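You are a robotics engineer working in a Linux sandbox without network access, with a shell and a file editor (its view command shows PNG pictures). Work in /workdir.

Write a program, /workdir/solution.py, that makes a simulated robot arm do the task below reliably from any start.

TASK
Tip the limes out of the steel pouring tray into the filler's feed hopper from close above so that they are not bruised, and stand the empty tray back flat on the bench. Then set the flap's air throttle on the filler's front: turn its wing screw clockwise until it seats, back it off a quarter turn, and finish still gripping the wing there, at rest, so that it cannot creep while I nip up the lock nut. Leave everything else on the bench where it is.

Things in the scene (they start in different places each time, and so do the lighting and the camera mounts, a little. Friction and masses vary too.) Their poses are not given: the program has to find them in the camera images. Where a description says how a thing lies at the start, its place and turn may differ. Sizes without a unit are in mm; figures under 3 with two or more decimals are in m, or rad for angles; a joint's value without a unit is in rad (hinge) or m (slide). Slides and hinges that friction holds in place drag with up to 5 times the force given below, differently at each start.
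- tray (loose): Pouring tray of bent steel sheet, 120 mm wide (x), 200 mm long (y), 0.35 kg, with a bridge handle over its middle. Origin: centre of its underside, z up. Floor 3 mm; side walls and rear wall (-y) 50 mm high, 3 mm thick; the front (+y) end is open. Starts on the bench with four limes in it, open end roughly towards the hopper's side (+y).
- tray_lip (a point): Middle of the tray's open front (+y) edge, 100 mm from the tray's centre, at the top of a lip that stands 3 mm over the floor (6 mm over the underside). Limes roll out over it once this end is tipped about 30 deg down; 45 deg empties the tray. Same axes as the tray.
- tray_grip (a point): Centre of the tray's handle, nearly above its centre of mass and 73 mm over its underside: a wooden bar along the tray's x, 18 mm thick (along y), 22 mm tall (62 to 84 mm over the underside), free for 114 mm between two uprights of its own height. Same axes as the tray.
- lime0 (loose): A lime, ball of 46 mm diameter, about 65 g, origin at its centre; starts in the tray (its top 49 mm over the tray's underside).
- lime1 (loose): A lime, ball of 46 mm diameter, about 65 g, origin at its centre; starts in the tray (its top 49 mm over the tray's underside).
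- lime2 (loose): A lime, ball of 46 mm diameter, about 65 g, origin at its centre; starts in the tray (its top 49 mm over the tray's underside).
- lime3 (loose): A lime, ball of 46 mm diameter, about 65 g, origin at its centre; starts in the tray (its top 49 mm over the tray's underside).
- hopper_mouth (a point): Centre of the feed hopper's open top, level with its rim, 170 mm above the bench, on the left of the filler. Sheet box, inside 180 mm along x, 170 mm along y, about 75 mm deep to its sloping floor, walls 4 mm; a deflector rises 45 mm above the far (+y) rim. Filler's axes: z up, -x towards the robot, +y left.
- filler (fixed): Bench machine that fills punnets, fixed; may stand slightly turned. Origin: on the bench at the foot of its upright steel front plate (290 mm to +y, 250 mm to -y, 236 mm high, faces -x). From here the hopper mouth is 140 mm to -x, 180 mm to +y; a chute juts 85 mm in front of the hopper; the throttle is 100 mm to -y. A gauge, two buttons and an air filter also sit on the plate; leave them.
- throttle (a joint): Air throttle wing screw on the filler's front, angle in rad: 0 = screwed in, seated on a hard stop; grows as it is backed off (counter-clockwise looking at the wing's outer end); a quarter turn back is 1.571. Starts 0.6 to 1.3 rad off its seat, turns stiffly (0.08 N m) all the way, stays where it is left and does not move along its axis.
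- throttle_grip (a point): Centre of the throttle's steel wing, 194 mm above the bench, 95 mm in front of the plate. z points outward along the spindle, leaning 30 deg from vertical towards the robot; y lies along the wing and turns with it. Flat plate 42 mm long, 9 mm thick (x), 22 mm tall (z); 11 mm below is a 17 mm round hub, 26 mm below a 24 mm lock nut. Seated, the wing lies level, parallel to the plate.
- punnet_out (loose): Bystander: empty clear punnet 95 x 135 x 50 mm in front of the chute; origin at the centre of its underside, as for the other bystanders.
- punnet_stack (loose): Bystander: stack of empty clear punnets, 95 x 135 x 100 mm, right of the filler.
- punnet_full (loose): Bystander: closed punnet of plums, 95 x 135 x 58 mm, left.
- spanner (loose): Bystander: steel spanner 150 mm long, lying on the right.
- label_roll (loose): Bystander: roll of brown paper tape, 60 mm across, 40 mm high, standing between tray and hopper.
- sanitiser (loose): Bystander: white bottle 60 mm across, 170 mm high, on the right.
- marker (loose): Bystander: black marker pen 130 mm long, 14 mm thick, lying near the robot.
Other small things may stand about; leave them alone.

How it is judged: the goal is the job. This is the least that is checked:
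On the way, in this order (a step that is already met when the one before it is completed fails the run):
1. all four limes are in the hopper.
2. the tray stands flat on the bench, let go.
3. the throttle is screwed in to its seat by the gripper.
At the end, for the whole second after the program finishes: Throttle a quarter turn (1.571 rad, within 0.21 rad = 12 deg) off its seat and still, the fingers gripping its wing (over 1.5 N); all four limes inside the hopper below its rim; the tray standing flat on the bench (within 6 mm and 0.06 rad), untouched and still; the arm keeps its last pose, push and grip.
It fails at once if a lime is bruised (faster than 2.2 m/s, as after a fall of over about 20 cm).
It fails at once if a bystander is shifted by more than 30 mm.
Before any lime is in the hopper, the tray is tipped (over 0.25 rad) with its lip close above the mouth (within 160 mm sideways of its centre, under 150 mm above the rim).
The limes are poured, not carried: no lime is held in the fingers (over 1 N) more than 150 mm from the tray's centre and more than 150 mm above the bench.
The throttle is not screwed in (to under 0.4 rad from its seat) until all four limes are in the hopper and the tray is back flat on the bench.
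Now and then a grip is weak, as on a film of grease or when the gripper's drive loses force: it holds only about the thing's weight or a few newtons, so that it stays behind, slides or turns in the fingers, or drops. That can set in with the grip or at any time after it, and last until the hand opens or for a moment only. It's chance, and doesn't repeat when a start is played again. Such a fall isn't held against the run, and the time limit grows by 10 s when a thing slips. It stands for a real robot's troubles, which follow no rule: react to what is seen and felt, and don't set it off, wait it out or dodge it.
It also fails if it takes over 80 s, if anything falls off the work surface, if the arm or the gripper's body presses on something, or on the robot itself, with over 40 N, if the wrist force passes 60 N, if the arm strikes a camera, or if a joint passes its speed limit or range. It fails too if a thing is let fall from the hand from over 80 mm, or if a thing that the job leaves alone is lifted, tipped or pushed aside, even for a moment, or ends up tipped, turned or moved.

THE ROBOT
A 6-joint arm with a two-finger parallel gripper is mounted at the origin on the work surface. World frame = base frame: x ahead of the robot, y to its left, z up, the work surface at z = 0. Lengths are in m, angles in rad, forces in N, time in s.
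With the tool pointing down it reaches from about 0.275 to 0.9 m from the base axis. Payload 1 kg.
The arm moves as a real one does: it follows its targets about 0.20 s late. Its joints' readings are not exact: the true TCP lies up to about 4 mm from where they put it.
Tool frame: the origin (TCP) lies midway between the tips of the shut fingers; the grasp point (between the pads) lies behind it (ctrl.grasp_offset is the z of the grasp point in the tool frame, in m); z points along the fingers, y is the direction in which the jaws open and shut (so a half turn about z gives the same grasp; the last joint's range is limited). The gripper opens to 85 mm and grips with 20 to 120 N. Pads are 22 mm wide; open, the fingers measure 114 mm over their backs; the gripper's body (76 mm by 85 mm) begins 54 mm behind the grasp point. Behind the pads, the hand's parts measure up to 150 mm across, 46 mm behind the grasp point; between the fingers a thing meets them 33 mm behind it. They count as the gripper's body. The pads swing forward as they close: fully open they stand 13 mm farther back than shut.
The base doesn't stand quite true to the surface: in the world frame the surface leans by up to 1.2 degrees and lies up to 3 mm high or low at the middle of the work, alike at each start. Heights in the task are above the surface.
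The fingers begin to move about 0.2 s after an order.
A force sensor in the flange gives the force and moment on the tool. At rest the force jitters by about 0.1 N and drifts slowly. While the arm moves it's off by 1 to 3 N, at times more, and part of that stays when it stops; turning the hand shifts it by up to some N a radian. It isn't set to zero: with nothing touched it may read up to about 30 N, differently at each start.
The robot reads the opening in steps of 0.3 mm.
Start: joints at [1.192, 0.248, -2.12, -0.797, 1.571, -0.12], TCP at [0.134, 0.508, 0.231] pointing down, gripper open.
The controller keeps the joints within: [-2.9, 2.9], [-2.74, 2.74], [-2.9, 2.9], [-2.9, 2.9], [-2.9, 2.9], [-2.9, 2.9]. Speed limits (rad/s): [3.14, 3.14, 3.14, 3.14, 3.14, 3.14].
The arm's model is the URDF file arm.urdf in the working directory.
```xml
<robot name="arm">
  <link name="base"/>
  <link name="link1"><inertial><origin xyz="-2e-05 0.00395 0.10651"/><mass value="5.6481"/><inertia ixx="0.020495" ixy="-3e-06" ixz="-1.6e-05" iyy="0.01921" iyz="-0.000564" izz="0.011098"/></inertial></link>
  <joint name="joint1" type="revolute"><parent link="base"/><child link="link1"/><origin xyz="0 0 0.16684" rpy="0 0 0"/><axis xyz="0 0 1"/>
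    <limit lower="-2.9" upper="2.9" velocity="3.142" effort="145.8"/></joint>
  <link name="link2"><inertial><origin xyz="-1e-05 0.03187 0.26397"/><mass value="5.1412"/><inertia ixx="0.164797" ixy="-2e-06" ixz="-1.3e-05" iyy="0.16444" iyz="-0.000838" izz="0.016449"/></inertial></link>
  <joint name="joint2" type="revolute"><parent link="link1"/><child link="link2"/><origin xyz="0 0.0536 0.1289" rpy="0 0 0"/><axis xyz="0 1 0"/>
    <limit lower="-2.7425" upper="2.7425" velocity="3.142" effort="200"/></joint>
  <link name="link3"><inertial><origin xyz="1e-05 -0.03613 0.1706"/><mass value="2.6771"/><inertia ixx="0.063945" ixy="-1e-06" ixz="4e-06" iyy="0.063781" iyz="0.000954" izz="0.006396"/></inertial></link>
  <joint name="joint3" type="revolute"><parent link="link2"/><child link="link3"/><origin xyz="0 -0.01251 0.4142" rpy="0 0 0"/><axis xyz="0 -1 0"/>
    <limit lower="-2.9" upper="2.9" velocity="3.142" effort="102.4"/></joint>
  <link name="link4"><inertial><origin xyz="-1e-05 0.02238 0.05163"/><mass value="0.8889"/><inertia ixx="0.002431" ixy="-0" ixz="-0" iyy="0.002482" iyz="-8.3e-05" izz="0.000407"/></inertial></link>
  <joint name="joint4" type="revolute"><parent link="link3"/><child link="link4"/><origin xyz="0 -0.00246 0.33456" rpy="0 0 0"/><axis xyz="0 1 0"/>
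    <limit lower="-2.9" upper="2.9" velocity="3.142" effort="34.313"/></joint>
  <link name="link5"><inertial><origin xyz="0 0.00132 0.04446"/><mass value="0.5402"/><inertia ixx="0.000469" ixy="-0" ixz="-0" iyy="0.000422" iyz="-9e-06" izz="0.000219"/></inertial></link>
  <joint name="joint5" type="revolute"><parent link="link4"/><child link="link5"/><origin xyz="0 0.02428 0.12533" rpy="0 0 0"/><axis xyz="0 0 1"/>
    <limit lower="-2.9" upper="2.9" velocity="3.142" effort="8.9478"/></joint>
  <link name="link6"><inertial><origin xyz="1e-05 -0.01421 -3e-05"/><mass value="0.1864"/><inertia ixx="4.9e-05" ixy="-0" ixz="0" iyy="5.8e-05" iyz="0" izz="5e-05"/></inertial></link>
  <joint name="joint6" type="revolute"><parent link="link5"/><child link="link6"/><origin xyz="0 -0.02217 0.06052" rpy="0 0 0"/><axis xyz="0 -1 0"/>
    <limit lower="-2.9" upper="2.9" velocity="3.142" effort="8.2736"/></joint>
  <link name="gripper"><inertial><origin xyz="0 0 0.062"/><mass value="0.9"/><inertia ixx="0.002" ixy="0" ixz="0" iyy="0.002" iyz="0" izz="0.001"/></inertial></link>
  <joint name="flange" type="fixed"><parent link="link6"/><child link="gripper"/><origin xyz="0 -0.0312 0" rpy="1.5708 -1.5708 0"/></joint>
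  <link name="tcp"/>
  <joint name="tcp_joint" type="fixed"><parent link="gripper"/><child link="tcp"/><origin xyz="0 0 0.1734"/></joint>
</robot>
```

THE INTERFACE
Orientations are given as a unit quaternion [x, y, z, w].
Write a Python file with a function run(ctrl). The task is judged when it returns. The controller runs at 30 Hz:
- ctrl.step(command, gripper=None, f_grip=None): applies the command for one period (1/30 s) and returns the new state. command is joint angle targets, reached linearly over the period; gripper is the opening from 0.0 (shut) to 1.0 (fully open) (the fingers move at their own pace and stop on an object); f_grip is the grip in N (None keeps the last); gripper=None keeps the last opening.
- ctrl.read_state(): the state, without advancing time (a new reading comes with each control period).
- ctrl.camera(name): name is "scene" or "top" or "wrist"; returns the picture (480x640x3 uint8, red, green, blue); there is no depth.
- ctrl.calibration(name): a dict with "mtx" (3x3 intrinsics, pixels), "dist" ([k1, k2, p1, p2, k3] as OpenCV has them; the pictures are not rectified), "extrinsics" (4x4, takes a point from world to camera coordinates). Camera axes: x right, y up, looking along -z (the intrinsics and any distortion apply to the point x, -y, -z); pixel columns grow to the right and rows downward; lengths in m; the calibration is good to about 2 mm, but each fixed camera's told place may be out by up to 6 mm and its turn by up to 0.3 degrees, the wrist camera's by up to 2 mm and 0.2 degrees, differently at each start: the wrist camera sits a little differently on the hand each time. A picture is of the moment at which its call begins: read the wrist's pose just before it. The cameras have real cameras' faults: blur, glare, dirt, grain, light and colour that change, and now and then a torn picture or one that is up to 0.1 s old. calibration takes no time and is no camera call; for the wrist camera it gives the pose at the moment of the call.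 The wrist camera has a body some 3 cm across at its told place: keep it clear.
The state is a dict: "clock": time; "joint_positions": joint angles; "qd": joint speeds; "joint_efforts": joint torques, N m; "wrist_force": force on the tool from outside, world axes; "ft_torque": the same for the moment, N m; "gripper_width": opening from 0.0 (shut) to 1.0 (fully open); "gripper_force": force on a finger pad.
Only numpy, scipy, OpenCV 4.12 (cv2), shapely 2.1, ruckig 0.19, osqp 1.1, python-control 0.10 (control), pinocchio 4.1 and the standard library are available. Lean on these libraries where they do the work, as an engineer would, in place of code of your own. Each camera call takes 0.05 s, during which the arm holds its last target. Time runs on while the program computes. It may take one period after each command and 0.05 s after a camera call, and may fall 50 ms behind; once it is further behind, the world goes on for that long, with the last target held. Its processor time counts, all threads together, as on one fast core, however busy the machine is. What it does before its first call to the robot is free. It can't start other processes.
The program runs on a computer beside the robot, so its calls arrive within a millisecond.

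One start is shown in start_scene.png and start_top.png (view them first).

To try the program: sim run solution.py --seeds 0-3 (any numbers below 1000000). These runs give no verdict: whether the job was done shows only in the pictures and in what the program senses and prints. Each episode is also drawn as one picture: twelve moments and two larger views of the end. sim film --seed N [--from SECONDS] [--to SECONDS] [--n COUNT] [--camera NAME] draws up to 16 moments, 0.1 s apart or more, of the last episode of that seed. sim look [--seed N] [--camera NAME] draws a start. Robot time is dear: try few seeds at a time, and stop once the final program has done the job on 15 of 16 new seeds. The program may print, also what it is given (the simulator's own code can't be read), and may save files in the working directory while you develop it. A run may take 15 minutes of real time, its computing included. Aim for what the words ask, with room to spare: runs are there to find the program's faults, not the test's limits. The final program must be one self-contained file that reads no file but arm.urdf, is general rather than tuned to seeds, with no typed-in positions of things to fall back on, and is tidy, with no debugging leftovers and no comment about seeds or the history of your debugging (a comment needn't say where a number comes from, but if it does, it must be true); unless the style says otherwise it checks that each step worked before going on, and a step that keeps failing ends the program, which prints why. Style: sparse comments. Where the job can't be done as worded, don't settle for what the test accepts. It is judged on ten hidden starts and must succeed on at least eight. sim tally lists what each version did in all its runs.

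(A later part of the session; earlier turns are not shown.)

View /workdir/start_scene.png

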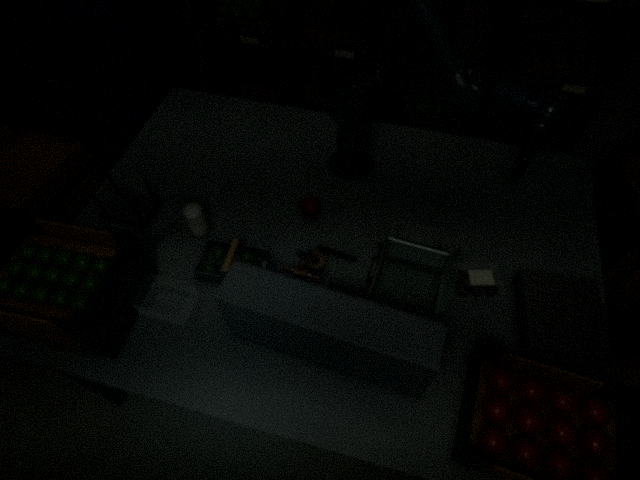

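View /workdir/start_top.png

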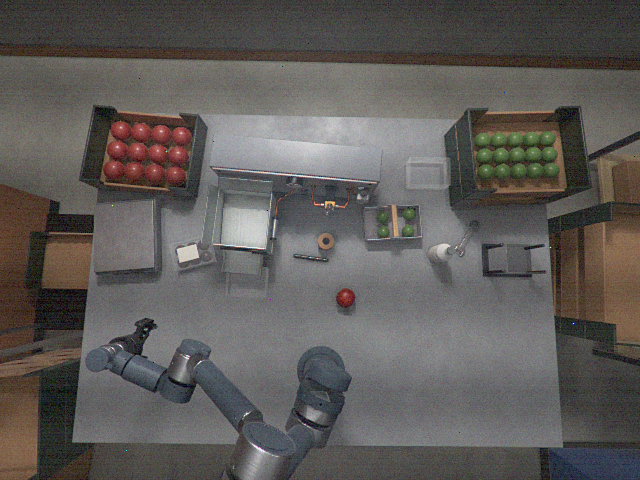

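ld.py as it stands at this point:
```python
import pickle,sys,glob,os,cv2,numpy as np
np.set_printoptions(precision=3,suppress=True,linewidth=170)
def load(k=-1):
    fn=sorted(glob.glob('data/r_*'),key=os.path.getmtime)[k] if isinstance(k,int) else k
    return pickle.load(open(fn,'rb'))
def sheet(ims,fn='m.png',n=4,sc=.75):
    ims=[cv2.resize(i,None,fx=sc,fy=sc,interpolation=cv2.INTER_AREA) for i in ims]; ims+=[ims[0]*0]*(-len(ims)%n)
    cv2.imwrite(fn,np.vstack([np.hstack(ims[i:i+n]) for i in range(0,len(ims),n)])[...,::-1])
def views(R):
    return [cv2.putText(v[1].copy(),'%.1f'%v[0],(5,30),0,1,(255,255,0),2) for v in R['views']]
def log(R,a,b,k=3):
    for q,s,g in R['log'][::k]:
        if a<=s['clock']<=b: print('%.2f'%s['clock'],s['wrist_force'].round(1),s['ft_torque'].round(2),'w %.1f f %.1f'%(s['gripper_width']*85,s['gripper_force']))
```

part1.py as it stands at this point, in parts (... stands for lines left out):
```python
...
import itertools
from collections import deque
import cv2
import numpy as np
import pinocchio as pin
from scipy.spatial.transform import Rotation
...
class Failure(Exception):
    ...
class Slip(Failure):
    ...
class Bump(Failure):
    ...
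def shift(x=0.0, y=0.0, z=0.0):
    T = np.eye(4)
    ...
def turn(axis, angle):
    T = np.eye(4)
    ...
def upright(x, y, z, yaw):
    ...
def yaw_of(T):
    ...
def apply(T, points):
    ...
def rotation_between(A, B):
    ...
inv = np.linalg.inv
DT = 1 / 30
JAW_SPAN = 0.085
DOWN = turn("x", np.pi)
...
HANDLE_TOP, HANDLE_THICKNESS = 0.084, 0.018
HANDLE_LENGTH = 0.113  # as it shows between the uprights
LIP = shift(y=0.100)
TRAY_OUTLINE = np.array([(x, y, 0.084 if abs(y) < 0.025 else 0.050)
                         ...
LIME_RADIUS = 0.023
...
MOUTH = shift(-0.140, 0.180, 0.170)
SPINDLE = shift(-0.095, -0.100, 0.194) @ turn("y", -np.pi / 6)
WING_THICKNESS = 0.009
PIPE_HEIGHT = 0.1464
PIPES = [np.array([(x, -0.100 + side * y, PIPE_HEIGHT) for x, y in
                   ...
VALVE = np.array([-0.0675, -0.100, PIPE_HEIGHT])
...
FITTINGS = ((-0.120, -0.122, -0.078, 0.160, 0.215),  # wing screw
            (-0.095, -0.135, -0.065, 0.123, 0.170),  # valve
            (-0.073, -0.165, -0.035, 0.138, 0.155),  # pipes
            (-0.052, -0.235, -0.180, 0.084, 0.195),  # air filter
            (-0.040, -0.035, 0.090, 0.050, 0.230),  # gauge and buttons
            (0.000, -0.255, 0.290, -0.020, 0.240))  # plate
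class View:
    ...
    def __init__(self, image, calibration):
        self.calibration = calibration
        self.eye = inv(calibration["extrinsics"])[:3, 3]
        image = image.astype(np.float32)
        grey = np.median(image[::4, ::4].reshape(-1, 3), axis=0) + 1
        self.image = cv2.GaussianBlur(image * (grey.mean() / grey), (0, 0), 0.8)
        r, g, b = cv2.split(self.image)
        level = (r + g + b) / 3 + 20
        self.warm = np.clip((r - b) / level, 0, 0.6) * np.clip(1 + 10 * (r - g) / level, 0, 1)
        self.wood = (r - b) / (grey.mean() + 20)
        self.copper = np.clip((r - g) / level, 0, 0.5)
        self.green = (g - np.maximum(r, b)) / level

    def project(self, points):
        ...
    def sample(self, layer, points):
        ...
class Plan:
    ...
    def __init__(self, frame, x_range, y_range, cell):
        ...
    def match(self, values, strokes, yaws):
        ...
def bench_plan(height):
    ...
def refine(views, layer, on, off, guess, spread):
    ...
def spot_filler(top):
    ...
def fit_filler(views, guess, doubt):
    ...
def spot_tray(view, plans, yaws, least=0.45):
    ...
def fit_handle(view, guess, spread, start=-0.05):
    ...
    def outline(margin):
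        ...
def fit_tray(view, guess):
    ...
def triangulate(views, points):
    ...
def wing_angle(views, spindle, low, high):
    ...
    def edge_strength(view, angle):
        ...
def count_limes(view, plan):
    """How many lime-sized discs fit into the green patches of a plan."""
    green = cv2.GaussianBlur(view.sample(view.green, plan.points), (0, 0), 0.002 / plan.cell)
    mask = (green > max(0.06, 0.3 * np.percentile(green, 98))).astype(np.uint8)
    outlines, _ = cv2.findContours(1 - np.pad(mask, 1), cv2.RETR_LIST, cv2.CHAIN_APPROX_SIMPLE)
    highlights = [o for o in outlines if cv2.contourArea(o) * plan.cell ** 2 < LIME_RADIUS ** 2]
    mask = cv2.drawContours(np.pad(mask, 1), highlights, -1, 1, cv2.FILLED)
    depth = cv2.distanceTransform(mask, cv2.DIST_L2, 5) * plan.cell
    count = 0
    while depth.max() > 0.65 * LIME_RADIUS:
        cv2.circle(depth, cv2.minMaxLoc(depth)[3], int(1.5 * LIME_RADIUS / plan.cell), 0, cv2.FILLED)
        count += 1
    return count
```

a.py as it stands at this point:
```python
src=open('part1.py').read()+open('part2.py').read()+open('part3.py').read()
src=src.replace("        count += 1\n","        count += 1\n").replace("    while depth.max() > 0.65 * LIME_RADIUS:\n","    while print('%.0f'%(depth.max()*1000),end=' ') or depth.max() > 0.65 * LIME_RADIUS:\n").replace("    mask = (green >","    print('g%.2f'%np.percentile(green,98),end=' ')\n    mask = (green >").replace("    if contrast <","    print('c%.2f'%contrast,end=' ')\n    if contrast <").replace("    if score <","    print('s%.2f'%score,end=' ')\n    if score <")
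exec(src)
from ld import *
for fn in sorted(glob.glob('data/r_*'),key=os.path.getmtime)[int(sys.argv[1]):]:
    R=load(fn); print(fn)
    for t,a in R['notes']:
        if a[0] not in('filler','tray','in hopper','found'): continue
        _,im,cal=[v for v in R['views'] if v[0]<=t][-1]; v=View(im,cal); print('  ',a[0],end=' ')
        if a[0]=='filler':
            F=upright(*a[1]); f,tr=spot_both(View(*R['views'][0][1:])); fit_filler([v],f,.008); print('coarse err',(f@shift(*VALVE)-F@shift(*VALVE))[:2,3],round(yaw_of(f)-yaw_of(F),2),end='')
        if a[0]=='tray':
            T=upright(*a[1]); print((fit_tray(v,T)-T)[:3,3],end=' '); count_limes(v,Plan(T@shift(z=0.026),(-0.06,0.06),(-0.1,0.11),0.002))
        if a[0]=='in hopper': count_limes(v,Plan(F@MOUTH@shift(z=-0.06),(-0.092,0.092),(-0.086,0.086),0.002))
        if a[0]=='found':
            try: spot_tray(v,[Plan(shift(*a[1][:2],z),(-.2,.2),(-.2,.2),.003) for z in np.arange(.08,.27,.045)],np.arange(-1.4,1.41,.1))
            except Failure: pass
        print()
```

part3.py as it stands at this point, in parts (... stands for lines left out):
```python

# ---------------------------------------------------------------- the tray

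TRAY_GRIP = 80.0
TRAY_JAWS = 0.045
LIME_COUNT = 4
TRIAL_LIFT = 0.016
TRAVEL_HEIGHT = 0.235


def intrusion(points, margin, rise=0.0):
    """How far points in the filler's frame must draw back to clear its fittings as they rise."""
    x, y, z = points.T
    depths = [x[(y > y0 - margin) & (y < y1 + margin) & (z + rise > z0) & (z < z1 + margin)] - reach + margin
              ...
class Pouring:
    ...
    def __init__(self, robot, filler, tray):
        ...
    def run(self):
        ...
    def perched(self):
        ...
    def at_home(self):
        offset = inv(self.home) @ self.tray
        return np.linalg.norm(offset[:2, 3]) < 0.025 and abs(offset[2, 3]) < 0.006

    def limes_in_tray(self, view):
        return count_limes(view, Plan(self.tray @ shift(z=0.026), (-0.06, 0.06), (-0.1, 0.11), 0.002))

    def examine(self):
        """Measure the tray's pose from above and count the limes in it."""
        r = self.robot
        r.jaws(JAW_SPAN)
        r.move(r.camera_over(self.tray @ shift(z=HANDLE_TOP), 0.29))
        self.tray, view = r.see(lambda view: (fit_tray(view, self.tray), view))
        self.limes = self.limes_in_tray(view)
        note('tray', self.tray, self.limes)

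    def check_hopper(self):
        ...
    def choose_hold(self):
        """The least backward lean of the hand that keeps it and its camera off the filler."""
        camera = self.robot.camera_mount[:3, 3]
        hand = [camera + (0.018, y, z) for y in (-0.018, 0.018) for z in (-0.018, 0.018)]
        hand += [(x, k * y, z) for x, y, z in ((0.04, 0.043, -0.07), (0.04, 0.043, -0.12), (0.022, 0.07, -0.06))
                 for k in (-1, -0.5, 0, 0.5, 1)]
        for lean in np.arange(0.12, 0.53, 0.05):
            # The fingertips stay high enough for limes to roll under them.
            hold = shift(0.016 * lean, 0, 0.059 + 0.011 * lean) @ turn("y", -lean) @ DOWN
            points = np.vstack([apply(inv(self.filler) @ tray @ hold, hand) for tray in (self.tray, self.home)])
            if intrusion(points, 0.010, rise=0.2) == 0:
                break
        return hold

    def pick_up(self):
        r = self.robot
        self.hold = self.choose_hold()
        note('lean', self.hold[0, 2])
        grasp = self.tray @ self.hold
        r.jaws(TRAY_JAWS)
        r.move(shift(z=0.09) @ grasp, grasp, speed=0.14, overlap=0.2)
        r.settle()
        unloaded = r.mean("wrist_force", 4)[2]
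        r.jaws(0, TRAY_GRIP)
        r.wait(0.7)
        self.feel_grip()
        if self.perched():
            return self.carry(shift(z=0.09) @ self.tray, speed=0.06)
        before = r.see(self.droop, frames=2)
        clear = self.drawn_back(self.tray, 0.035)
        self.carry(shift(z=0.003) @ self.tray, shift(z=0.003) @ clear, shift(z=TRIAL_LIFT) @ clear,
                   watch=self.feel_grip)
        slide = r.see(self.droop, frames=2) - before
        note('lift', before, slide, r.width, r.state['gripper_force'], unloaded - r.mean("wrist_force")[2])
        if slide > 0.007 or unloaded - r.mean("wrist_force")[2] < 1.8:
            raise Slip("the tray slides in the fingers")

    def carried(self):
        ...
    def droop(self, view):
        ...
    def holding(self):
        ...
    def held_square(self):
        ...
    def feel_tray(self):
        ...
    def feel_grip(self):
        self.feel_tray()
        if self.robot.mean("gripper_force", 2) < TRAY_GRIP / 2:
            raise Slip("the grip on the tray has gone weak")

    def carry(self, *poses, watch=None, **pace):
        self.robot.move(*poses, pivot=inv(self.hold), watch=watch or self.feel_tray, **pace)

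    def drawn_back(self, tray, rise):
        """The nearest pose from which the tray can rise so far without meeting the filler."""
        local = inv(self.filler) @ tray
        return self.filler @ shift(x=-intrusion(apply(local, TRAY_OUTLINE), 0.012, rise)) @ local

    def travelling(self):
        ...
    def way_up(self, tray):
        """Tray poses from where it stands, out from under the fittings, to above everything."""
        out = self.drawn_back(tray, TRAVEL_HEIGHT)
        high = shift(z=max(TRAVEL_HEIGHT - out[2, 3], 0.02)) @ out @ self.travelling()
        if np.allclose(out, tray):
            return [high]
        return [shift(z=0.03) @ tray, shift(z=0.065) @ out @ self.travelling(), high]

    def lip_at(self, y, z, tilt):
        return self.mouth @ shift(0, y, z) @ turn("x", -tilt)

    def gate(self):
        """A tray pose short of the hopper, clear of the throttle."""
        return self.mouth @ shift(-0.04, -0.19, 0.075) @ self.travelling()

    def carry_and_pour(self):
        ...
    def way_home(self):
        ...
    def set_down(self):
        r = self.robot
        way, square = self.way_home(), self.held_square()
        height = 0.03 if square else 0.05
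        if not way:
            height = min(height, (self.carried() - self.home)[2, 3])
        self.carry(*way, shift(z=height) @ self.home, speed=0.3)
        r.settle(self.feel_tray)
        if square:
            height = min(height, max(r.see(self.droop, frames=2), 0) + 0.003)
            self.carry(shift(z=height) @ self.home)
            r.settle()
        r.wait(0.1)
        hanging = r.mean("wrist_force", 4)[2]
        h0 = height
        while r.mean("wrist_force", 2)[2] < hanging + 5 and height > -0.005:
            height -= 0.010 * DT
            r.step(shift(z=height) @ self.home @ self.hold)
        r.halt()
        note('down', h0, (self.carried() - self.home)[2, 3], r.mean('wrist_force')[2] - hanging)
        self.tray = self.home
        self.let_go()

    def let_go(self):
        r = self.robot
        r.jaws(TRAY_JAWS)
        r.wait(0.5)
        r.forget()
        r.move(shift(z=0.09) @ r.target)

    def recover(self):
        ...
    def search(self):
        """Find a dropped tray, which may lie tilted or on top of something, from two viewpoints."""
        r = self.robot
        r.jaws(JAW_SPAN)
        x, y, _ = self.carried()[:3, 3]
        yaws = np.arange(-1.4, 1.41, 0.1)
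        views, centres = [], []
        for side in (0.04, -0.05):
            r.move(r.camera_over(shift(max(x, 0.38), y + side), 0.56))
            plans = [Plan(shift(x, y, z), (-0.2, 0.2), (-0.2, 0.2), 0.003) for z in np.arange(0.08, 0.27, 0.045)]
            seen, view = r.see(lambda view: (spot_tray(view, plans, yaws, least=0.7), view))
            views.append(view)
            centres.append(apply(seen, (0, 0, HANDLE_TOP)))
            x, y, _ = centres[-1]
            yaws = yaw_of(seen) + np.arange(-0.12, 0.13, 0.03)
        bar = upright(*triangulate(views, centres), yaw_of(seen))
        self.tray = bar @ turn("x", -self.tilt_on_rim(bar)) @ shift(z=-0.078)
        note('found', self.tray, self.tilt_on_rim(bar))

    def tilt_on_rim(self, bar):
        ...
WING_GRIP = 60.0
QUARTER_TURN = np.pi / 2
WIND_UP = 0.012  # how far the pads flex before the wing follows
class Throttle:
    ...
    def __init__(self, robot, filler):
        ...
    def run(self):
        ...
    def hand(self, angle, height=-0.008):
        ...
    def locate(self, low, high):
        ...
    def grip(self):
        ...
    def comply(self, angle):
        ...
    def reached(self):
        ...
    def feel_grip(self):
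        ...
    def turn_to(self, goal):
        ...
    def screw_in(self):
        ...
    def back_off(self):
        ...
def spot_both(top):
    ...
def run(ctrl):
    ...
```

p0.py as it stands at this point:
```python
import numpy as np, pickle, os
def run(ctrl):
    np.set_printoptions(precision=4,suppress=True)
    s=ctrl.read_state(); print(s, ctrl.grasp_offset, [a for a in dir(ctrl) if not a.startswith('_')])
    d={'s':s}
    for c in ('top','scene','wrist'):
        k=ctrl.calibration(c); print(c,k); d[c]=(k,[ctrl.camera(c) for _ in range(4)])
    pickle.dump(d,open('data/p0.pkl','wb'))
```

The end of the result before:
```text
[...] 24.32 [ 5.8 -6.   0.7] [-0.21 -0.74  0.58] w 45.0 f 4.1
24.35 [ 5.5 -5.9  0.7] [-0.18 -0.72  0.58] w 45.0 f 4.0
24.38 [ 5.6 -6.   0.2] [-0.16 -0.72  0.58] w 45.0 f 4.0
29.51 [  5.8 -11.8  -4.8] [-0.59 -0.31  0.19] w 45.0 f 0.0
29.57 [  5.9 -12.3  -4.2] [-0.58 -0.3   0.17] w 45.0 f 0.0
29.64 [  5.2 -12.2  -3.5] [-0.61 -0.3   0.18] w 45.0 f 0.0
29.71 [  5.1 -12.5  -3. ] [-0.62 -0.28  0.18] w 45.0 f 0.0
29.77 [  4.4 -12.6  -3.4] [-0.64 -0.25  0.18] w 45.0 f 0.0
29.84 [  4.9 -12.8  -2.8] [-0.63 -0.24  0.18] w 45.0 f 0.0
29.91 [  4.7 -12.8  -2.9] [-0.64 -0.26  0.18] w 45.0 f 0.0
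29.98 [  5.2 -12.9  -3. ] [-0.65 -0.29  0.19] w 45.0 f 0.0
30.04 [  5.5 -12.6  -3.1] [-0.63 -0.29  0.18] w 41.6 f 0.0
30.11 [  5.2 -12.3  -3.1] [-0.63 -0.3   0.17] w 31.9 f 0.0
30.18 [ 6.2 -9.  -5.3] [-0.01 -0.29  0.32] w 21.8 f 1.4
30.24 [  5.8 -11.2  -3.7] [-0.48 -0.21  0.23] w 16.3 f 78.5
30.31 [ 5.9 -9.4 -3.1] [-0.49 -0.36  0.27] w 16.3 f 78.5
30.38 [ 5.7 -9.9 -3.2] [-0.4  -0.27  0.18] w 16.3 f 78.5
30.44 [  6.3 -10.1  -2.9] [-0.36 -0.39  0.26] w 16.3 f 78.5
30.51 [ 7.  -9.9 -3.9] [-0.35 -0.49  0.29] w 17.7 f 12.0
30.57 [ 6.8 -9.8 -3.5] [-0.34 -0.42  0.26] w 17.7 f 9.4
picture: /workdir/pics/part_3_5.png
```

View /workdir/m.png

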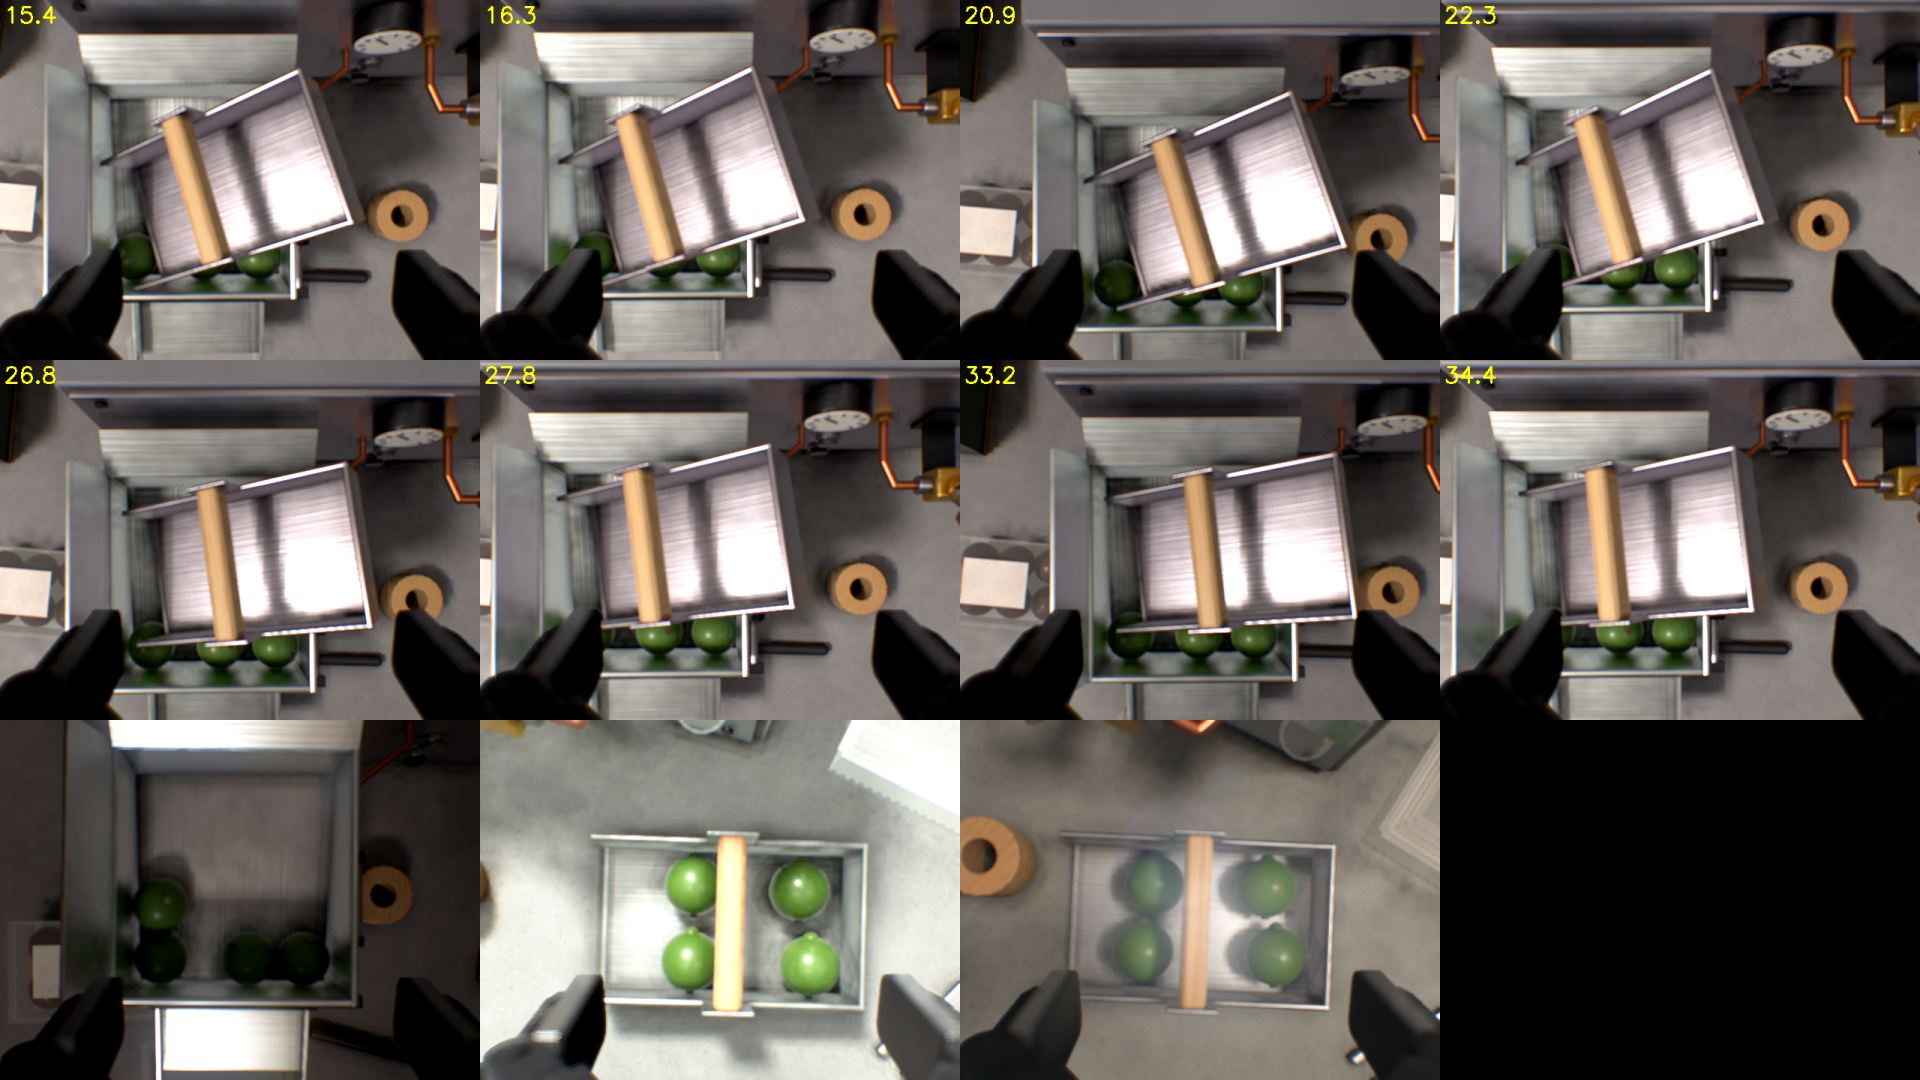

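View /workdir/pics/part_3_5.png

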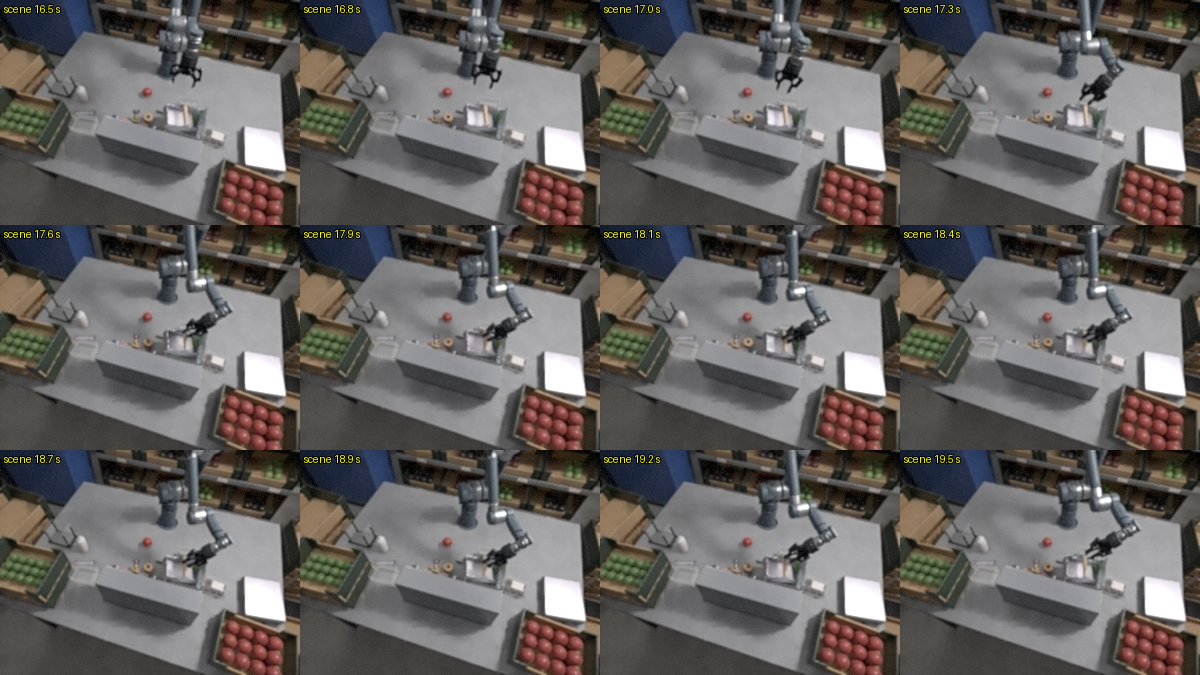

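```bash
cd /workdir; python3 - <<'E'
s=open('part1.py').read()
s=s.replace("self.green = (g - np.maximum(r, b)) / level","self.green = (g - np.maximum(r, b)) / ((r + g + b) / 3 + 4 + 0.1 * grey.mean())")
s=s.replace("0.3 * np.percentile(green, 98)","0.25 * np.percentile(green, 98)").replace("0.65 * LIME_RADIUS","0.62 * LIME_RADIUS")
open('part1.py','w').write(s)
s=open('part3.py').read()
def rep(a,b,new):
    global s
    i=s.index(a); j=s.index(b,i); s=s[:i]+new+s[j:]
rep('        grasp = self.tray @ self.hold','        r.settle()\n        unloaded','''        r.jaws(TRAY_JAWS)
        r.move(*(self.tray @ shift(z=z) @ self.hold for z in (0.09, 0.04)), speed=0.2)
        r.move(self.tray @ self.hold, speed=0.025 if self.perched() else 0.06)
''')
s=s.replace("r.move(shift(z=0.09) @ r.target)","r.move(self.carried() @ shift(z=0.09) @ self.hold)")
rep('        x, y, _ = self.carried()[:3, 3]',"        bar = upright",'''        x, y, _ = self.carried()[:3, 3]
        plans = [Plan(shift(x, y, z), (-0.2, 0.2), (-0.2, 0.2), 0.003) for z in np.arange(0.08, 0.27, 0.045)]
        yaws = np.arange(-1.4, 1.41, 0.1)
        views, centres = [], []
        for side in (0.06, -0.06):
            r.move(r.camera_over(shift(max(x, 0.38), y + side), 0.56))
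            seen, view = r.see(lambda view: (spot_tray(view, plans, yaws, least=0.6), view))
            seen = fit_handle(view, seen, (0.002, 0.002, 0.02, 0.04))
            views.append(view)
            centres.append(apply(seen, (0, 0, HANDLE_TOP)))
            yaws = yaw_of(seen) + np.array([-0.1, 0, 0.1])
''')
open('part3.py','w').write(s)
E
sed -i 's/> 0.65 \* LIME/> 0.62 * LIME/g' a.py; python3 a.py 2 | grep -E "hopper|tray" | sed 's/\[.*\]//' | awk '{printf "%s | ", $0} NR%3==0{print ""}'
for s in $(seq 200 299); do p=$(sim look --seed $s --camera top | awk '{print $2}'); mv $p looks/top_$s.png; done
cat > b.py <<'E'
src=open('part1.py').read()+open('part2.py').read()+open('part3.py').read()
exec(src.replace("    if score <","    S.append(score)\n    if score <"))
from ld import *
k=pickle.load(open('data/p0.pkl','rb'))['top'][0]; rows=[]; ims=[]
for s in list(range(48))+list(range(200,300)):
    S=[]; im=cv2.imread(f'looks/top_{s}.png')[...,::-1].copy(); v=View(im,k)
    try: f,t=spot_both(v)
    except Failure as e: print(s,e,S); ims.append(im); continue
    n=count_limes(v,Plan(t@shift(z=0.026),(-0.07,0.07),(-0.1,0.11),0.002))
    rows.append([s,*S,*f[:2,3],yaw_of(f),*t[:2,3],yaw_of(t),*(inv(f)@t)[:2,3],n])
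    if S[0]<.54 or S[1]<.75 or n<1:
        print(np.array(rows[-1]))
        for p in (apply(f,VALVE),apply(t,(0,0,.084))): cv2.circle(im,tuple(v.project(p).astype(int)),12,(255,0,255))
        ims.append(im)
r=np.array(rows); print(r.min(0),r.max(0),sep='\n'); sheet(ims)
print(r[np.argsort(-r[:,9])[:6]]); print(r[np.argsort(r[:,3])[:4]]); print(r[np.argsort(-r[:,10])[:5]])
E
python3 b.py
```

View /workdir/m.png

```text
   tray s0.98 c0.50  g0.29 22 22 22 20 0  |    tray s0.97 c0.47  g0.29 22 22 20 18 0  |    tray s0.98 c0.50  g-0.00 0  | 
   in hopper g0.28 23 22 21 20 0  |    tray s0.82 c0.62  g0.37 23 22 20 18 0  |    tray s0.88 c0.62  g0.00 0  | 
   in hopper g0.52 21 21 20 20 0  |    tray s0.97 c0.49  g0.30 22 22 22 17 0  |    tray s0.97 c0.48  g-0.00 0  | 
   in hopper g0.31 22 22 20 20 0  |    tray s0.93 c0.54  g0.40 22 22 21 18 0  |    tray s0.92 c0.68  g0.41 22 22 19 16 0  | 
   tray s0.94 c0.56  g0.01 0  |    in hopper g0.40 22 22 21 21 0  |    tray s0.94 c0.48  g0.34 22 22 22 21 0  | 
   tray s0.97 c0.52  g-0.00 0  |    in hopper g0.38 22 22 22 22 0  |    tray s0.82 c0.62  g0.37 23 22 20 18 0  | 
   tray s0.95 c0.62  g0.38 22 22 20 18 0  |    tray s0.96 c0.61  g0.01 0  |    in hopper g0.52 22 21 20 20 0  | 
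   tray s0.93 c0.55  g0.40 22 22 21 18 0  |    tray s0.88 c0.50  g0.48 22 22 18 16 0  |    tray s0.87 c0.50  g0.46 22 22 20 14  | 
   tray s0.94 c0.55  g0.01 0  |    in hopper g0.40 22 22 22 21 0  |    tray s0.97 c0.47  g0.38 22 22 22 21 0  | 
   tray s0.97 c0.47  g0.37 22 22 22 21 0  |    tray s0.96 c0.51  g0.37 22 22 22 21 0  |    tray s0.96 c0.51  g-0.00 0  | 
   in hopper g0.43 22 22 22 20 0  |    tray s0.91 c0.41  g0.19 18 18 16 10  |    tray s0.96 c0.44  g-0.01 0  | 
   in hopper g0.23 23 21 20 20 0  |    tray s0.94 c0.46  g0.33 22 22 22 20 0  |    tray s0.97 c0.48  g0.02 0  | 
   in hopper g0.74 22 19 18 16 0  |    tray s0.96 c0.48  g0.39 22 22 22 22 0  |    tray s0.96 c0.48  g0.38 22 22 22 22 0  | 
   tray s0.96 c0.48  g-0.01 0  |    in hopper g0.49 22 21 21 20 0  |    tray s0.69 c0.47  g0.29 22 22 20 20 0  | 
   tray s0.85 c0.50  g0.01 0  |    in hopper g0.34 22 22 22 22 0  |    tray s0.93 c0.50  g0.41 22 22 22 21 0  | 
   tray s0.92 c0.50  g-0.00 0  |    in hopper g0.44 22 22 22 21 0  |    tray s0.97 c0.47  g0.37 22 22 22 21 0  | 
   tray s0.97 c0.47  g-0.01 0  |    in hopper g0.40 23 22 22 21 0  | [11.     0.61   0.575  0.566  0.127 -0.2    0.381 -0.272 -0.72  -0.102 -0.428  4.   ]
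[41.     0.516  0.958  0.694  0.062  0.08   0.522 -0.314 -0.32  -0.202 -0.361  4.   ]
[225.      0.725   0.66    0.612  -0.018  -0.12    0.462  -0.194  -0.16   -0.128  -0.192   3.   ]
[228.      0.69    0.856   0.691   0.003  -0.04    0.534  -0.233   0.24   -0.148  -0.242   0.   ]
[237.      0.59    0.71    0.67    0.032   0.      0.372  -0.302  -0.32   -0.298  -0.334   4.   ]
[239.      0.567   0.736   0.634   0.017   0.      0.492  -0.125   0.4    -0.142  -0.142   4.   ]
[253.      0.712   0.633   0.571   0.114  -0.04    0.471  -0.224   0.08   -0.087  -0.342   4.   ]
[273.      0.675   0.74    0.646   0.029   0.      0.558  -0.167  -0.     -0.088  -0.196   4.   ]
[291.      0.536   0.956   0.619   0.093  -0.04    0.468  -0.272  -0.48   -0.137  -0.371   4.   ]
[ 0.     0.516  0.575  0.547 -0.039 -0.2    0.342 -0.347 -0.8   -0.373 -0.48   0.   ]
[299.      0.796   0.97    0.736   0.147   0.16    0.591  -0.053   0.56   -0.075  -0.049   4.   ]
[[245.      0.648   0.949   0.587   0.125  -0.08    0.492  -0.122   0.24   -0.075  -0.253   4.   ]
 [247.      0.575   0.941   0.601   0.137   0.      0.522  -0.17    0.24   -0.079  -0.307   4.   ]
 [238.      0.707   0.947   0.642   0.12   -0.12    0.507  -0.296   0.16   -0.084  -0.429   4.   ]
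 [ 10.      0.648   0.968   0.602   0.117   0.04    0.531  -0.239  -0.     -0.086  -0.353   4.   ]
 [253.      0.712   0.633   0.571   0.114  -0.04    0.471  -0.224   0.08   -0.087  -0.342   4.   ]
 [ 16.      0.639   0.907   0.547   0.114  -0.04    0.444  -0.29   -0.     -0.087  -0.408   4.   ]]
[[ 16.      0.639   0.907   0.547   0.114  -0.04    0.444  -0.29   -0.     -0.087  -0.408   4.   ]
 [ 11.      0.61    0.575   0.566   0.127  -0.2     0.381  -0.272  -0.72   -0.102  -0.428   4.   ]
 [253.      0.712   0.633   0.571   0.114  -0.04    0.471  -0.224   0.08   -0.087  -0.342   4.   ]
 [230.      0.689   0.922   0.576   0.147   0.12    0.438  -0.221   0.16   -0.181  -0.349   4.   ]]
[[200.      0.672   0.953   0.706  -0.007   0.      0.462  -0.056   0.32   -0.244  -0.049   4.   ]
 [205.      0.61    0.928   0.718  -0.013   0.08    0.462  -0.083  -0.     -0.261  -0.049   4.   ]
 [258.      0.702   0.877   0.689  -0.039   0.04    0.552  -0.119   0.08   -0.141  -0.075   4.   ]
 [298.      0.66    0.875   0.691   0.026   0.08    0.558  -0.077  -0.08   -0.141  -0.092   4.   ]
 [278.      0.692   0.927   0.598   0.014   0.      0.459  -0.098   0.48   -0.139  -0.112   4.   ]]
```

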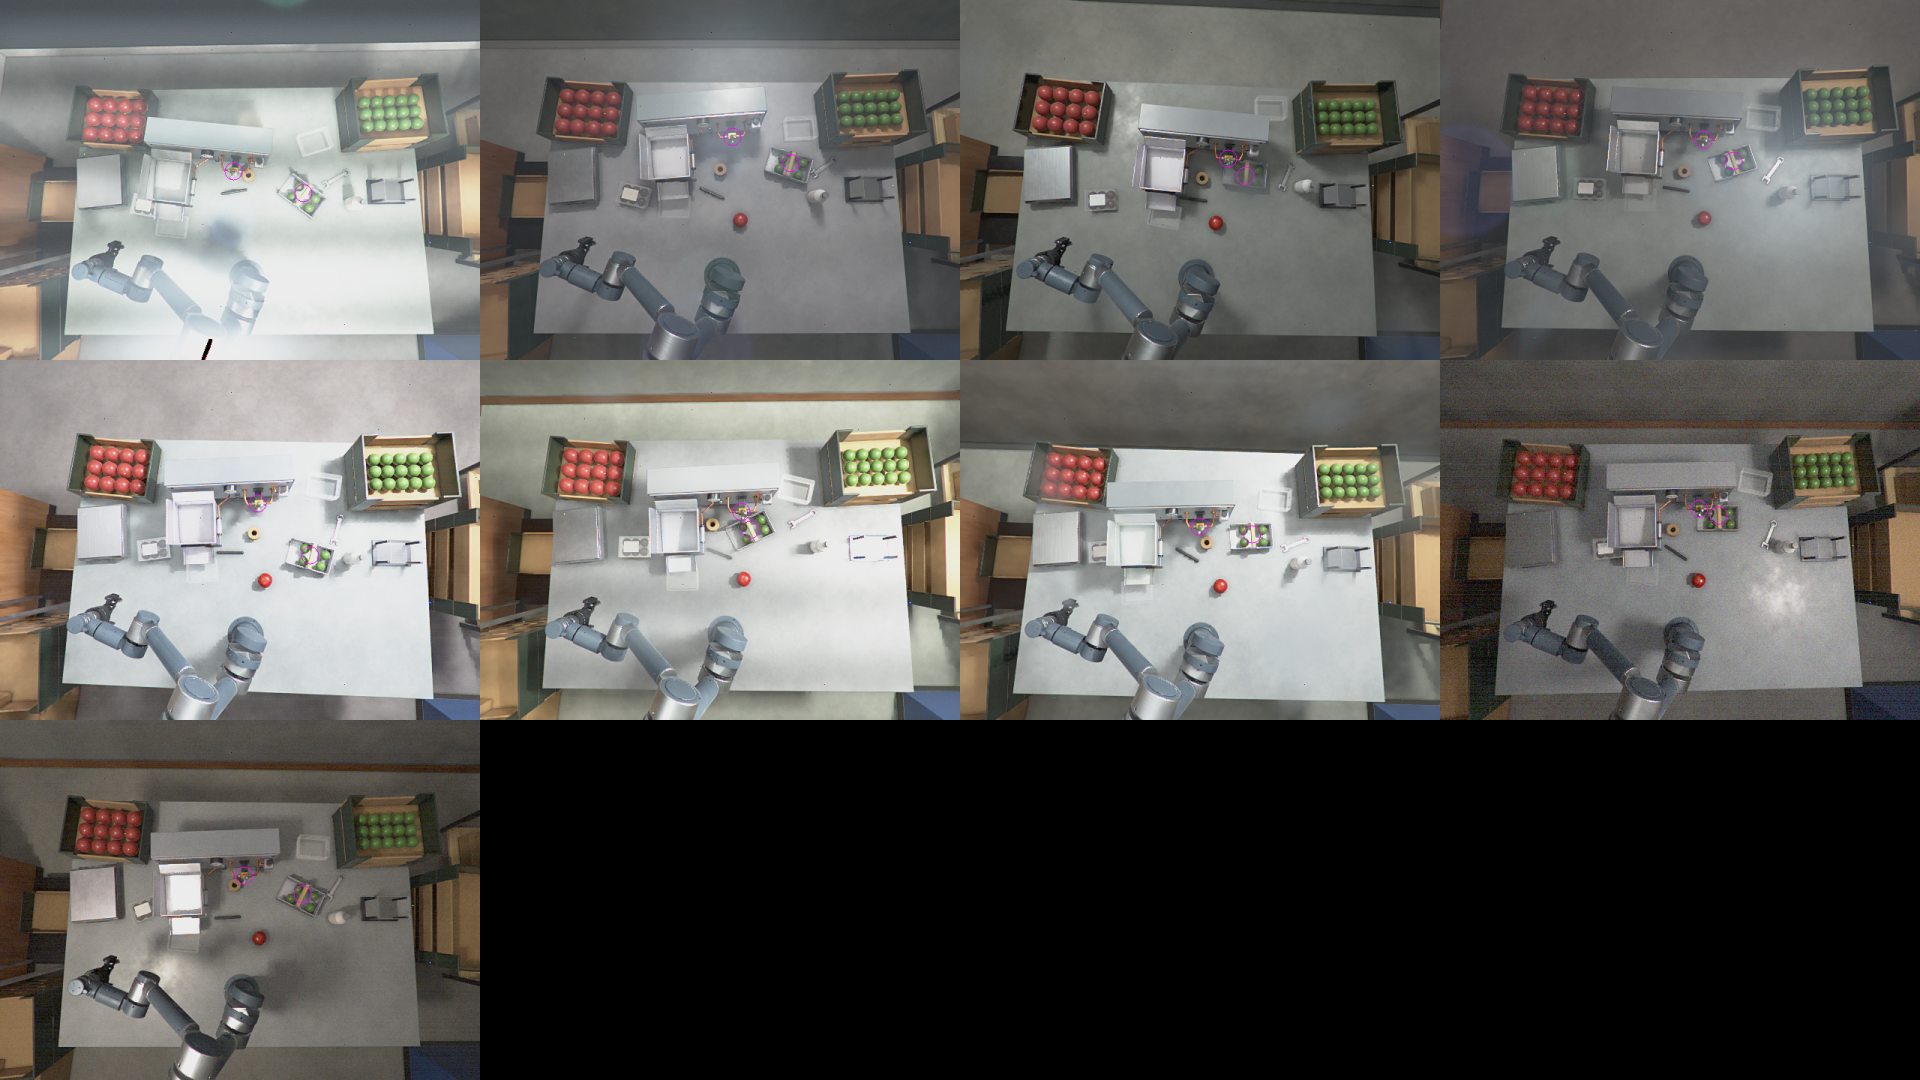

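```bash
cd /workdir; sed -i 's/TRAVEL_HEIGHT = 0.235/TRAVEL_HEIGHT = 0.245/; s/shift(-0.04, -0.19, 0.075)/shift(-0.04, -0.19, 0.082)/' part3.py; cat > c.py <<'E'
exec(open('part1.py').read()+open('part2.py').read()+open('part3.py').read())
from ld import *
note=lambda *a:0
mount=np.array([[0.0008,0.9646,0.2635,0.0654],[1,-0.0005,-0.0012,-0.0068],[-0.001,0.2635,-0.9646,-0.1417],[0,0,0,1]])
k=pickle.load(open('data/p0.pkl','rb'))['top'][0]
model=pin.buildModelFromUrdf('arm.urdf'); d=model.createData()
def fk(q): pin.framesForwardKinematics(model,d,q); return d.oMf[model.getFrameId('tcp')].homogeneous.copy()
class Fake:
    grasp_offset=-.0187
    def __init__(s): s.q=np.array([1.192,0.248,-2.12,-0.797,1.571,-0.12]); s.Q=[]
    def read_state(s): return dict(joint_positions=s.q,wrist_force=np.zeros(3),gripper_width=.195,gripper_force=80,clock=0)
    def step(s,q,**k): s.q=q; s.Q.append(q); return s.read_state()
    def calibration(s,n): return dict(extrinsics=inv(fk(s.q)@mount))
B=[((r,y0,z0),(.1,y1,z1)) for r,y0,y1,z0,z1 in FITTINGS]+[((-.234,.091,.05),(-.046,.095,.17)),((-.234,.265,.05),(-.046,.28,.215)),((-.234,.091,.05),(-.23,.269,.17)),((-.05,.091,.05),(0,.269,.17))]
def dist(P): return min((np.linalg.norm(np.maximum(0,np.maximum(np.array(a)-P,P-b)),axis=1).min(),i) for i,(a,b) in enumerate(B))
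TP=np.vstack([TRAY_OUTLINE,[(x,y,0) for x in np.linspace(-.06,.06,7) for y in np.linspace(-.1,.1,21)]])
H=np.array([mount[:3,3]+np.array(o)*.015 for o in itertools.product((-1,1),repeat=3)]+[(x,y,z) for x in(-.038,.038) for y in (-.043,0,.043) for z in (-.073,-.12,-.17)]+[(x,y,-.065) for x in(-.018,.018) for y in (-.075,.075)]+[(x,y,-.01) for x in(-.011,.011) for y in (-.057,.057)])
rows=[]
for s in list(range(48))+list(range(200,300)):
    f,t=spot_both(View(cv2.imread(f'looks/top_{s}.png')[...,::-1],k))
    c=Fake(); r=Robot(c,model); p=Pouring(r,f,t); th=Throttle(r,f)
    try:
        r.move(shift(z=0.12)@r.target,r.camera_over(f@MOUTH,0.33),r.camera_over(f@shift(*VALVE)@turn("y",-0.1),0.32),speed=.4,overlap=.7)
        r.move(r.camera_over(t@shift(z=HANDLE_TOP),.29)); p.home=p.drawn_back(t,.035); p.hold=p.choose_hold()
        r.move(*(t@shift(z=z)@p.hold for z in (.09,.04)),speed=.2); r.move(t@p.hold)
        p.carry(shift(z=.003)@t,shift(z=.003)@p.home,shift(z=.016)@p.home); a=len(c.Q); p.carry_and_pour(); p.carry(*p.way_home(),shift(z=.03)@p.home,speed=.3); b=len(c.Q)
        r.move(p.home@shift(z=.09)@p.hold); r.move(r.camera_over(p.home@shift(z=HANDLE_TOP),.29)); r.move(r.camera_over(p.mouth@shift(-.02),.33),speed=.4); r.move(th.hand(1.57,.02)); r.move(th.hand(.6,.02))
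    except Failure as e: print(s,e); continue
    Q=np.array(c.Q); T=[inv(f)@fk(q) for q in Q]; j4=[]
    for q in Q[::3]: fk(q); j4.append(d.oMi[4].translation[2])
    dt=min(dist(apply(x@inv(p.hold),TP)) for x in T[a:b:2]); dh=min(dist(apply(x,H))+(i/len(T),) for i,x in enumerate(T) if i%2==0)
    rows.append([s,np.arcsin(p.hold[0,2]),Q[:,2].min(),np.abs(np.diff(Q,axis=0)).max()*30,min(j4),dt[0]*1000,dt[1],dh[0]*1000,dh[1],dh[2],np.linalg.norm((p.home-t)[:3,3])*1000])
R=np.array(rows); print('seed lean q3 speed j4z traydist box handdist box when back')
for j in (2,4,5,7): print(R[np.argsort(R[:,j])[:5]])
print(R.max(0)); print((R[:,-1]>0).sum())
E
python3 c.py
```

```text
seed lean q3 speed j4z traydist box handdist box when back
[[ 16.      0.12   -2.767   2.352   0.269   9.931   0.     18.865   0.      0.93    0.   ]
 [ 11.      0.12   -2.726   2.372   0.263   9.775   0.     17.069   0.      0.93    0.   ]
 [221.      0.12   -2.695   2.094   0.263   9.135   0.     17.069   0.      0.93    0.   ]
 [253.      0.12   -2.691   2.387   0.269   9.208   0.     18.865   0.      0.928  24.74 ]
 [278.      0.52   -2.682   2.241   0.209   1.486   0.      1.286   0.      0.245  24.898]]
[[298.      0.52   -2.395   2.014   0.171   0.      0.      5.941   0.      0.247   0.   ]
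 [207.      0.52   -2.553   2.213   0.171   0.      0.      0.      0.      0.242   0.   ]
 [ 44.      0.52   -2.674   2.386   0.173   1.763   1.      6.885   0.      0.755   0.   ]
 [225.      0.52   -2.598   2.294   0.177   1.086   0.     13.442   0.      0.754   0.   ]
 [258.      0.52   -2.387   2.065   0.178   0.      0.      5.125   0.      0.252   0.   ]]
[[207.      0.52   -2.553   2.213   0.171   0.      0.      0.      0.      0.242   0.   ]
 [279.      0.52   -2.389   1.947   0.178   0.      0.     12.832   0.      0.251   0.   ]
 [258.      0.52   -2.387   2.065   0.178   0.      0.      5.125   0.      0.252   0.   ]
 [239.      0.52   -2.547   2.121   0.202   0.      0.     16.048   0.      0.249  16.705]
 [295.      0.52   -2.433   2.061   0.188   0.      0.      9.118   0.      0.248   0.   ]]
[[207.      0.52   -2.553   2.213   0.171   0.      0.      0.      0.      0.242   0.   ]
 [273.      0.52   -2.479   1.974   0.178   0.264   0.      0.      0.      0.202  36.5  ]
 [278.      0.52   -2.682   2.241   0.209   1.486   0.      1.286   0.      0.245  24.898]
 [258.      0.52   -2.387   2.065   0.178   0.      0.      5.125   0.      0.252   0.   ]
 [298.      0.52   -2.395   2.014   0.171   0.      0.      5.941   0.      0.247   0.   ]]
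[299.      0.52   -2.24    2.387   0.276  10.569   1.     18.865   3.      0.933  45.595]
107
```

```bash
cd /workdir; python3 - <<'E'
s=open('part3.py').read()
def rep(a,b,new):
    global s
    i=s.index(a); j=s.index(b,i); s=s[:i]+new+s[j:]
s=s.replace("        r.move(r.camera_over(self.tray @ shift(z=HANDLE_TOP), 0.29))\n","        r.move(self.viewpoint())\n")
s=s.replace('''    def examine(self):''','''    def viewpoint(self):
        """Over the handle, but drawn back if a fitting would hide its far end."""
        end = apply(inv(self.filler) @ self.tray, [(HANDLE_LENGTH / 2, 0, HANDLE_TOP)])
        back = min(1.5 * intrusion(end, 0.02, rise=0.2), 0.06)
        return self.robot.camera_over(self.tray @ shift(-back, 0, HANDLE_TOP) @ turn("y", -back), 0.30)

    def examine(self):''')
rep('        for lean in np.arange(0.12','            points = np','''        choices = [(lean, 0) for lean in np.arange(0.12, 0.5, 0.05)] + [(0.5, x) for x in (-0.008, -0.015, -0.022)]
        for lean, x in choices:
            # The fingertips stay high enough for limes to roll under them.
            hold = shift(x + 0.016 * lean, 0, 0.059 + 0.011 * lean) @ turn("y", -lean) @ DOWN
''')
s=s.replace("The least backward lean of the hand that","The least backward lean, then shift, of the hand that")
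rep('        out = self.drawn_back(tray, TRAVEL','    def lip_at','''        out = self.drawn_back(tray @ self.travelling(), TRAVEL_HEIGHT, margin=0.018)
        high = shift(z=max(TRAVEL_HEIGHT - out[2, 3], 0.02)) @ out
        if np.allclose(out[:3, 3], tray[:3, 3]):
            return [high]
        return [shift(z=0.03) @ tray, shift(z=0.06) @ out, high]

''')
s=s.replace("def drawn_back(self, tray, rise):","def drawn_back(self, tray, rise, margin=0.012):").replace("TRAY_OUTLINE), 0.012, rise)","TRAY_OUTLINE), margin, rise)")
s=s.replace("shift(-0.04, -0.19, 0.082)","shift(-0.035, -0.16, 0.085)")
open('part3.py','w').write(s)
s=open('c.py').read()
s=s.replace("r.camera_over(t@shift(z=HANDLE_TOP),.29)","p.viewpoint()").replace("r.camera_over(p.home@shift(z=HANDLE_TOP),.29)","p.viewpoint()").replace("dt=min(dist(apply(x@inv(p.hold),TP)) for x in T[a:b:2])","dt=min(dist(apply(x@inv(p.hold),TP))+((x@inv(p.hold))[:3,3],) for x in T[a:b:2]); dt[0]<.011 and print(s,dt)").replace("(R[:,-1]>0)","(R[:,-1]>.1)")
open('c.py','w').write(s)
E
python3 c.py
```

```text
44 (np.float64(0.005106918626709435), 1, array([-0.164, -0.135,  0.038]))
207 (np.float64(0.0018132108024382), 1, array([-0.163, -0.119,  0.041]))
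239 (np.float64(0.008816390183384624), 1, array([-0.161, -0.142,  0.032]))
258 (np.float64(0.004696936865148521), 1, array([-0.159, -0.075,  0.037]))
278 (np.float64(0.009738060174817636), 0, array([-0.2  , -0.041,  0.25 ]))
279 (np.float64(0.005381585129240297), 1, array([-0.161, -0.131,  0.038]))
287 (np.float64(0.004014816889719103), 1, array([-0.16 , -0.14 ,  0.038]))
295 (np.float64(0.00537697149125585), 1, array([-0.162, -0.122,  0.037]))
298 (np.float64(0.003677700213575705), 1, array([-0.165, -0.092,  0.04 ]))
seed lean q3 speed j4z traydist box handdist box when back
[[ 16.      0.12   -2.767   2.352   0.269  20.327   0.     18.865   0.      0.931   0.   ]
 [ 44.      0.5    -2.755   2.371   0.179   5.107   1.     17.069   0.      0.927   0.   ]
 [278.      0.5    -2.728   2.375   0.216   9.738   0.     17.069   0.      0.928  24.898]
 [ 11.      0.12   -2.726   2.372   0.264  20.385   0.     17.069   0.      0.93    0.   ]
 [253.      0.12   -2.691   2.387   0.268  12.547   3.     17.069   0.      0.929  24.74 ]]
[[298.      0.5    -2.544   2.019   0.176   3.678   1.     16.579   0.      0.253   0.   ]
 [207.      0.5    -2.667   2.36    0.177   1.813   1.     15.137   0.      0.25    0.   ]
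 [ 44.      0.5    -2.755   2.371   0.179   5.107   1.     17.069   0.      0.927   0.   ]
 [225.      0.5    -2.649   2.346   0.182  11.807   0.     13.54    0.      0.763   0.   ]
 [273.      0.5    -2.532   1.923   0.183  12.      3.      0.      0.      0.203  36.5  ]]
[[207.      0.5    -2.667   2.36    0.177   1.813   1.     15.137   0.      0.25    0.   ]
 [298.      0.5    -2.544   2.019   0.176   3.678   1.     16.579   0.      0.253   0.   ]
 [287.      0.5    -2.464   2.032   0.184   4.015   1.     17.069   0.      0.926   0.   ]
 [258.      0.5    -2.505   2.075   0.183   4.697   1.     17.069   0.      0.925   0.   ]
 [ 44.      0.5    -2.755   2.371   0.179   5.107   1.     17.069   0.      0.927   0.   ]]
[[273.      0.5    -2.532   1.923   0.183  12.      3.      0.      0.      0.203  36.5  ]
 [  1.      0.5    -2.646   2.148   0.19   11.819   0.     11.468   0.      0.214  27.728]
 [245.      0.32   -2.648   2.315   0.232  12.      3.     13.079   3.      0.242  45.595]
 [225.      0.5    -2.649   2.346   0.182  11.807   0.     13.54    0.      0.763   0.   ]
 [ 36.      0.37   -2.551   2.008   0.228  12.649   3.     14.247   0.      0.252   8.117]]
[299.      0.5    -2.24    2.387   0.276  21.186   3.     18.865   3.      0.932  45.595]
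26
```

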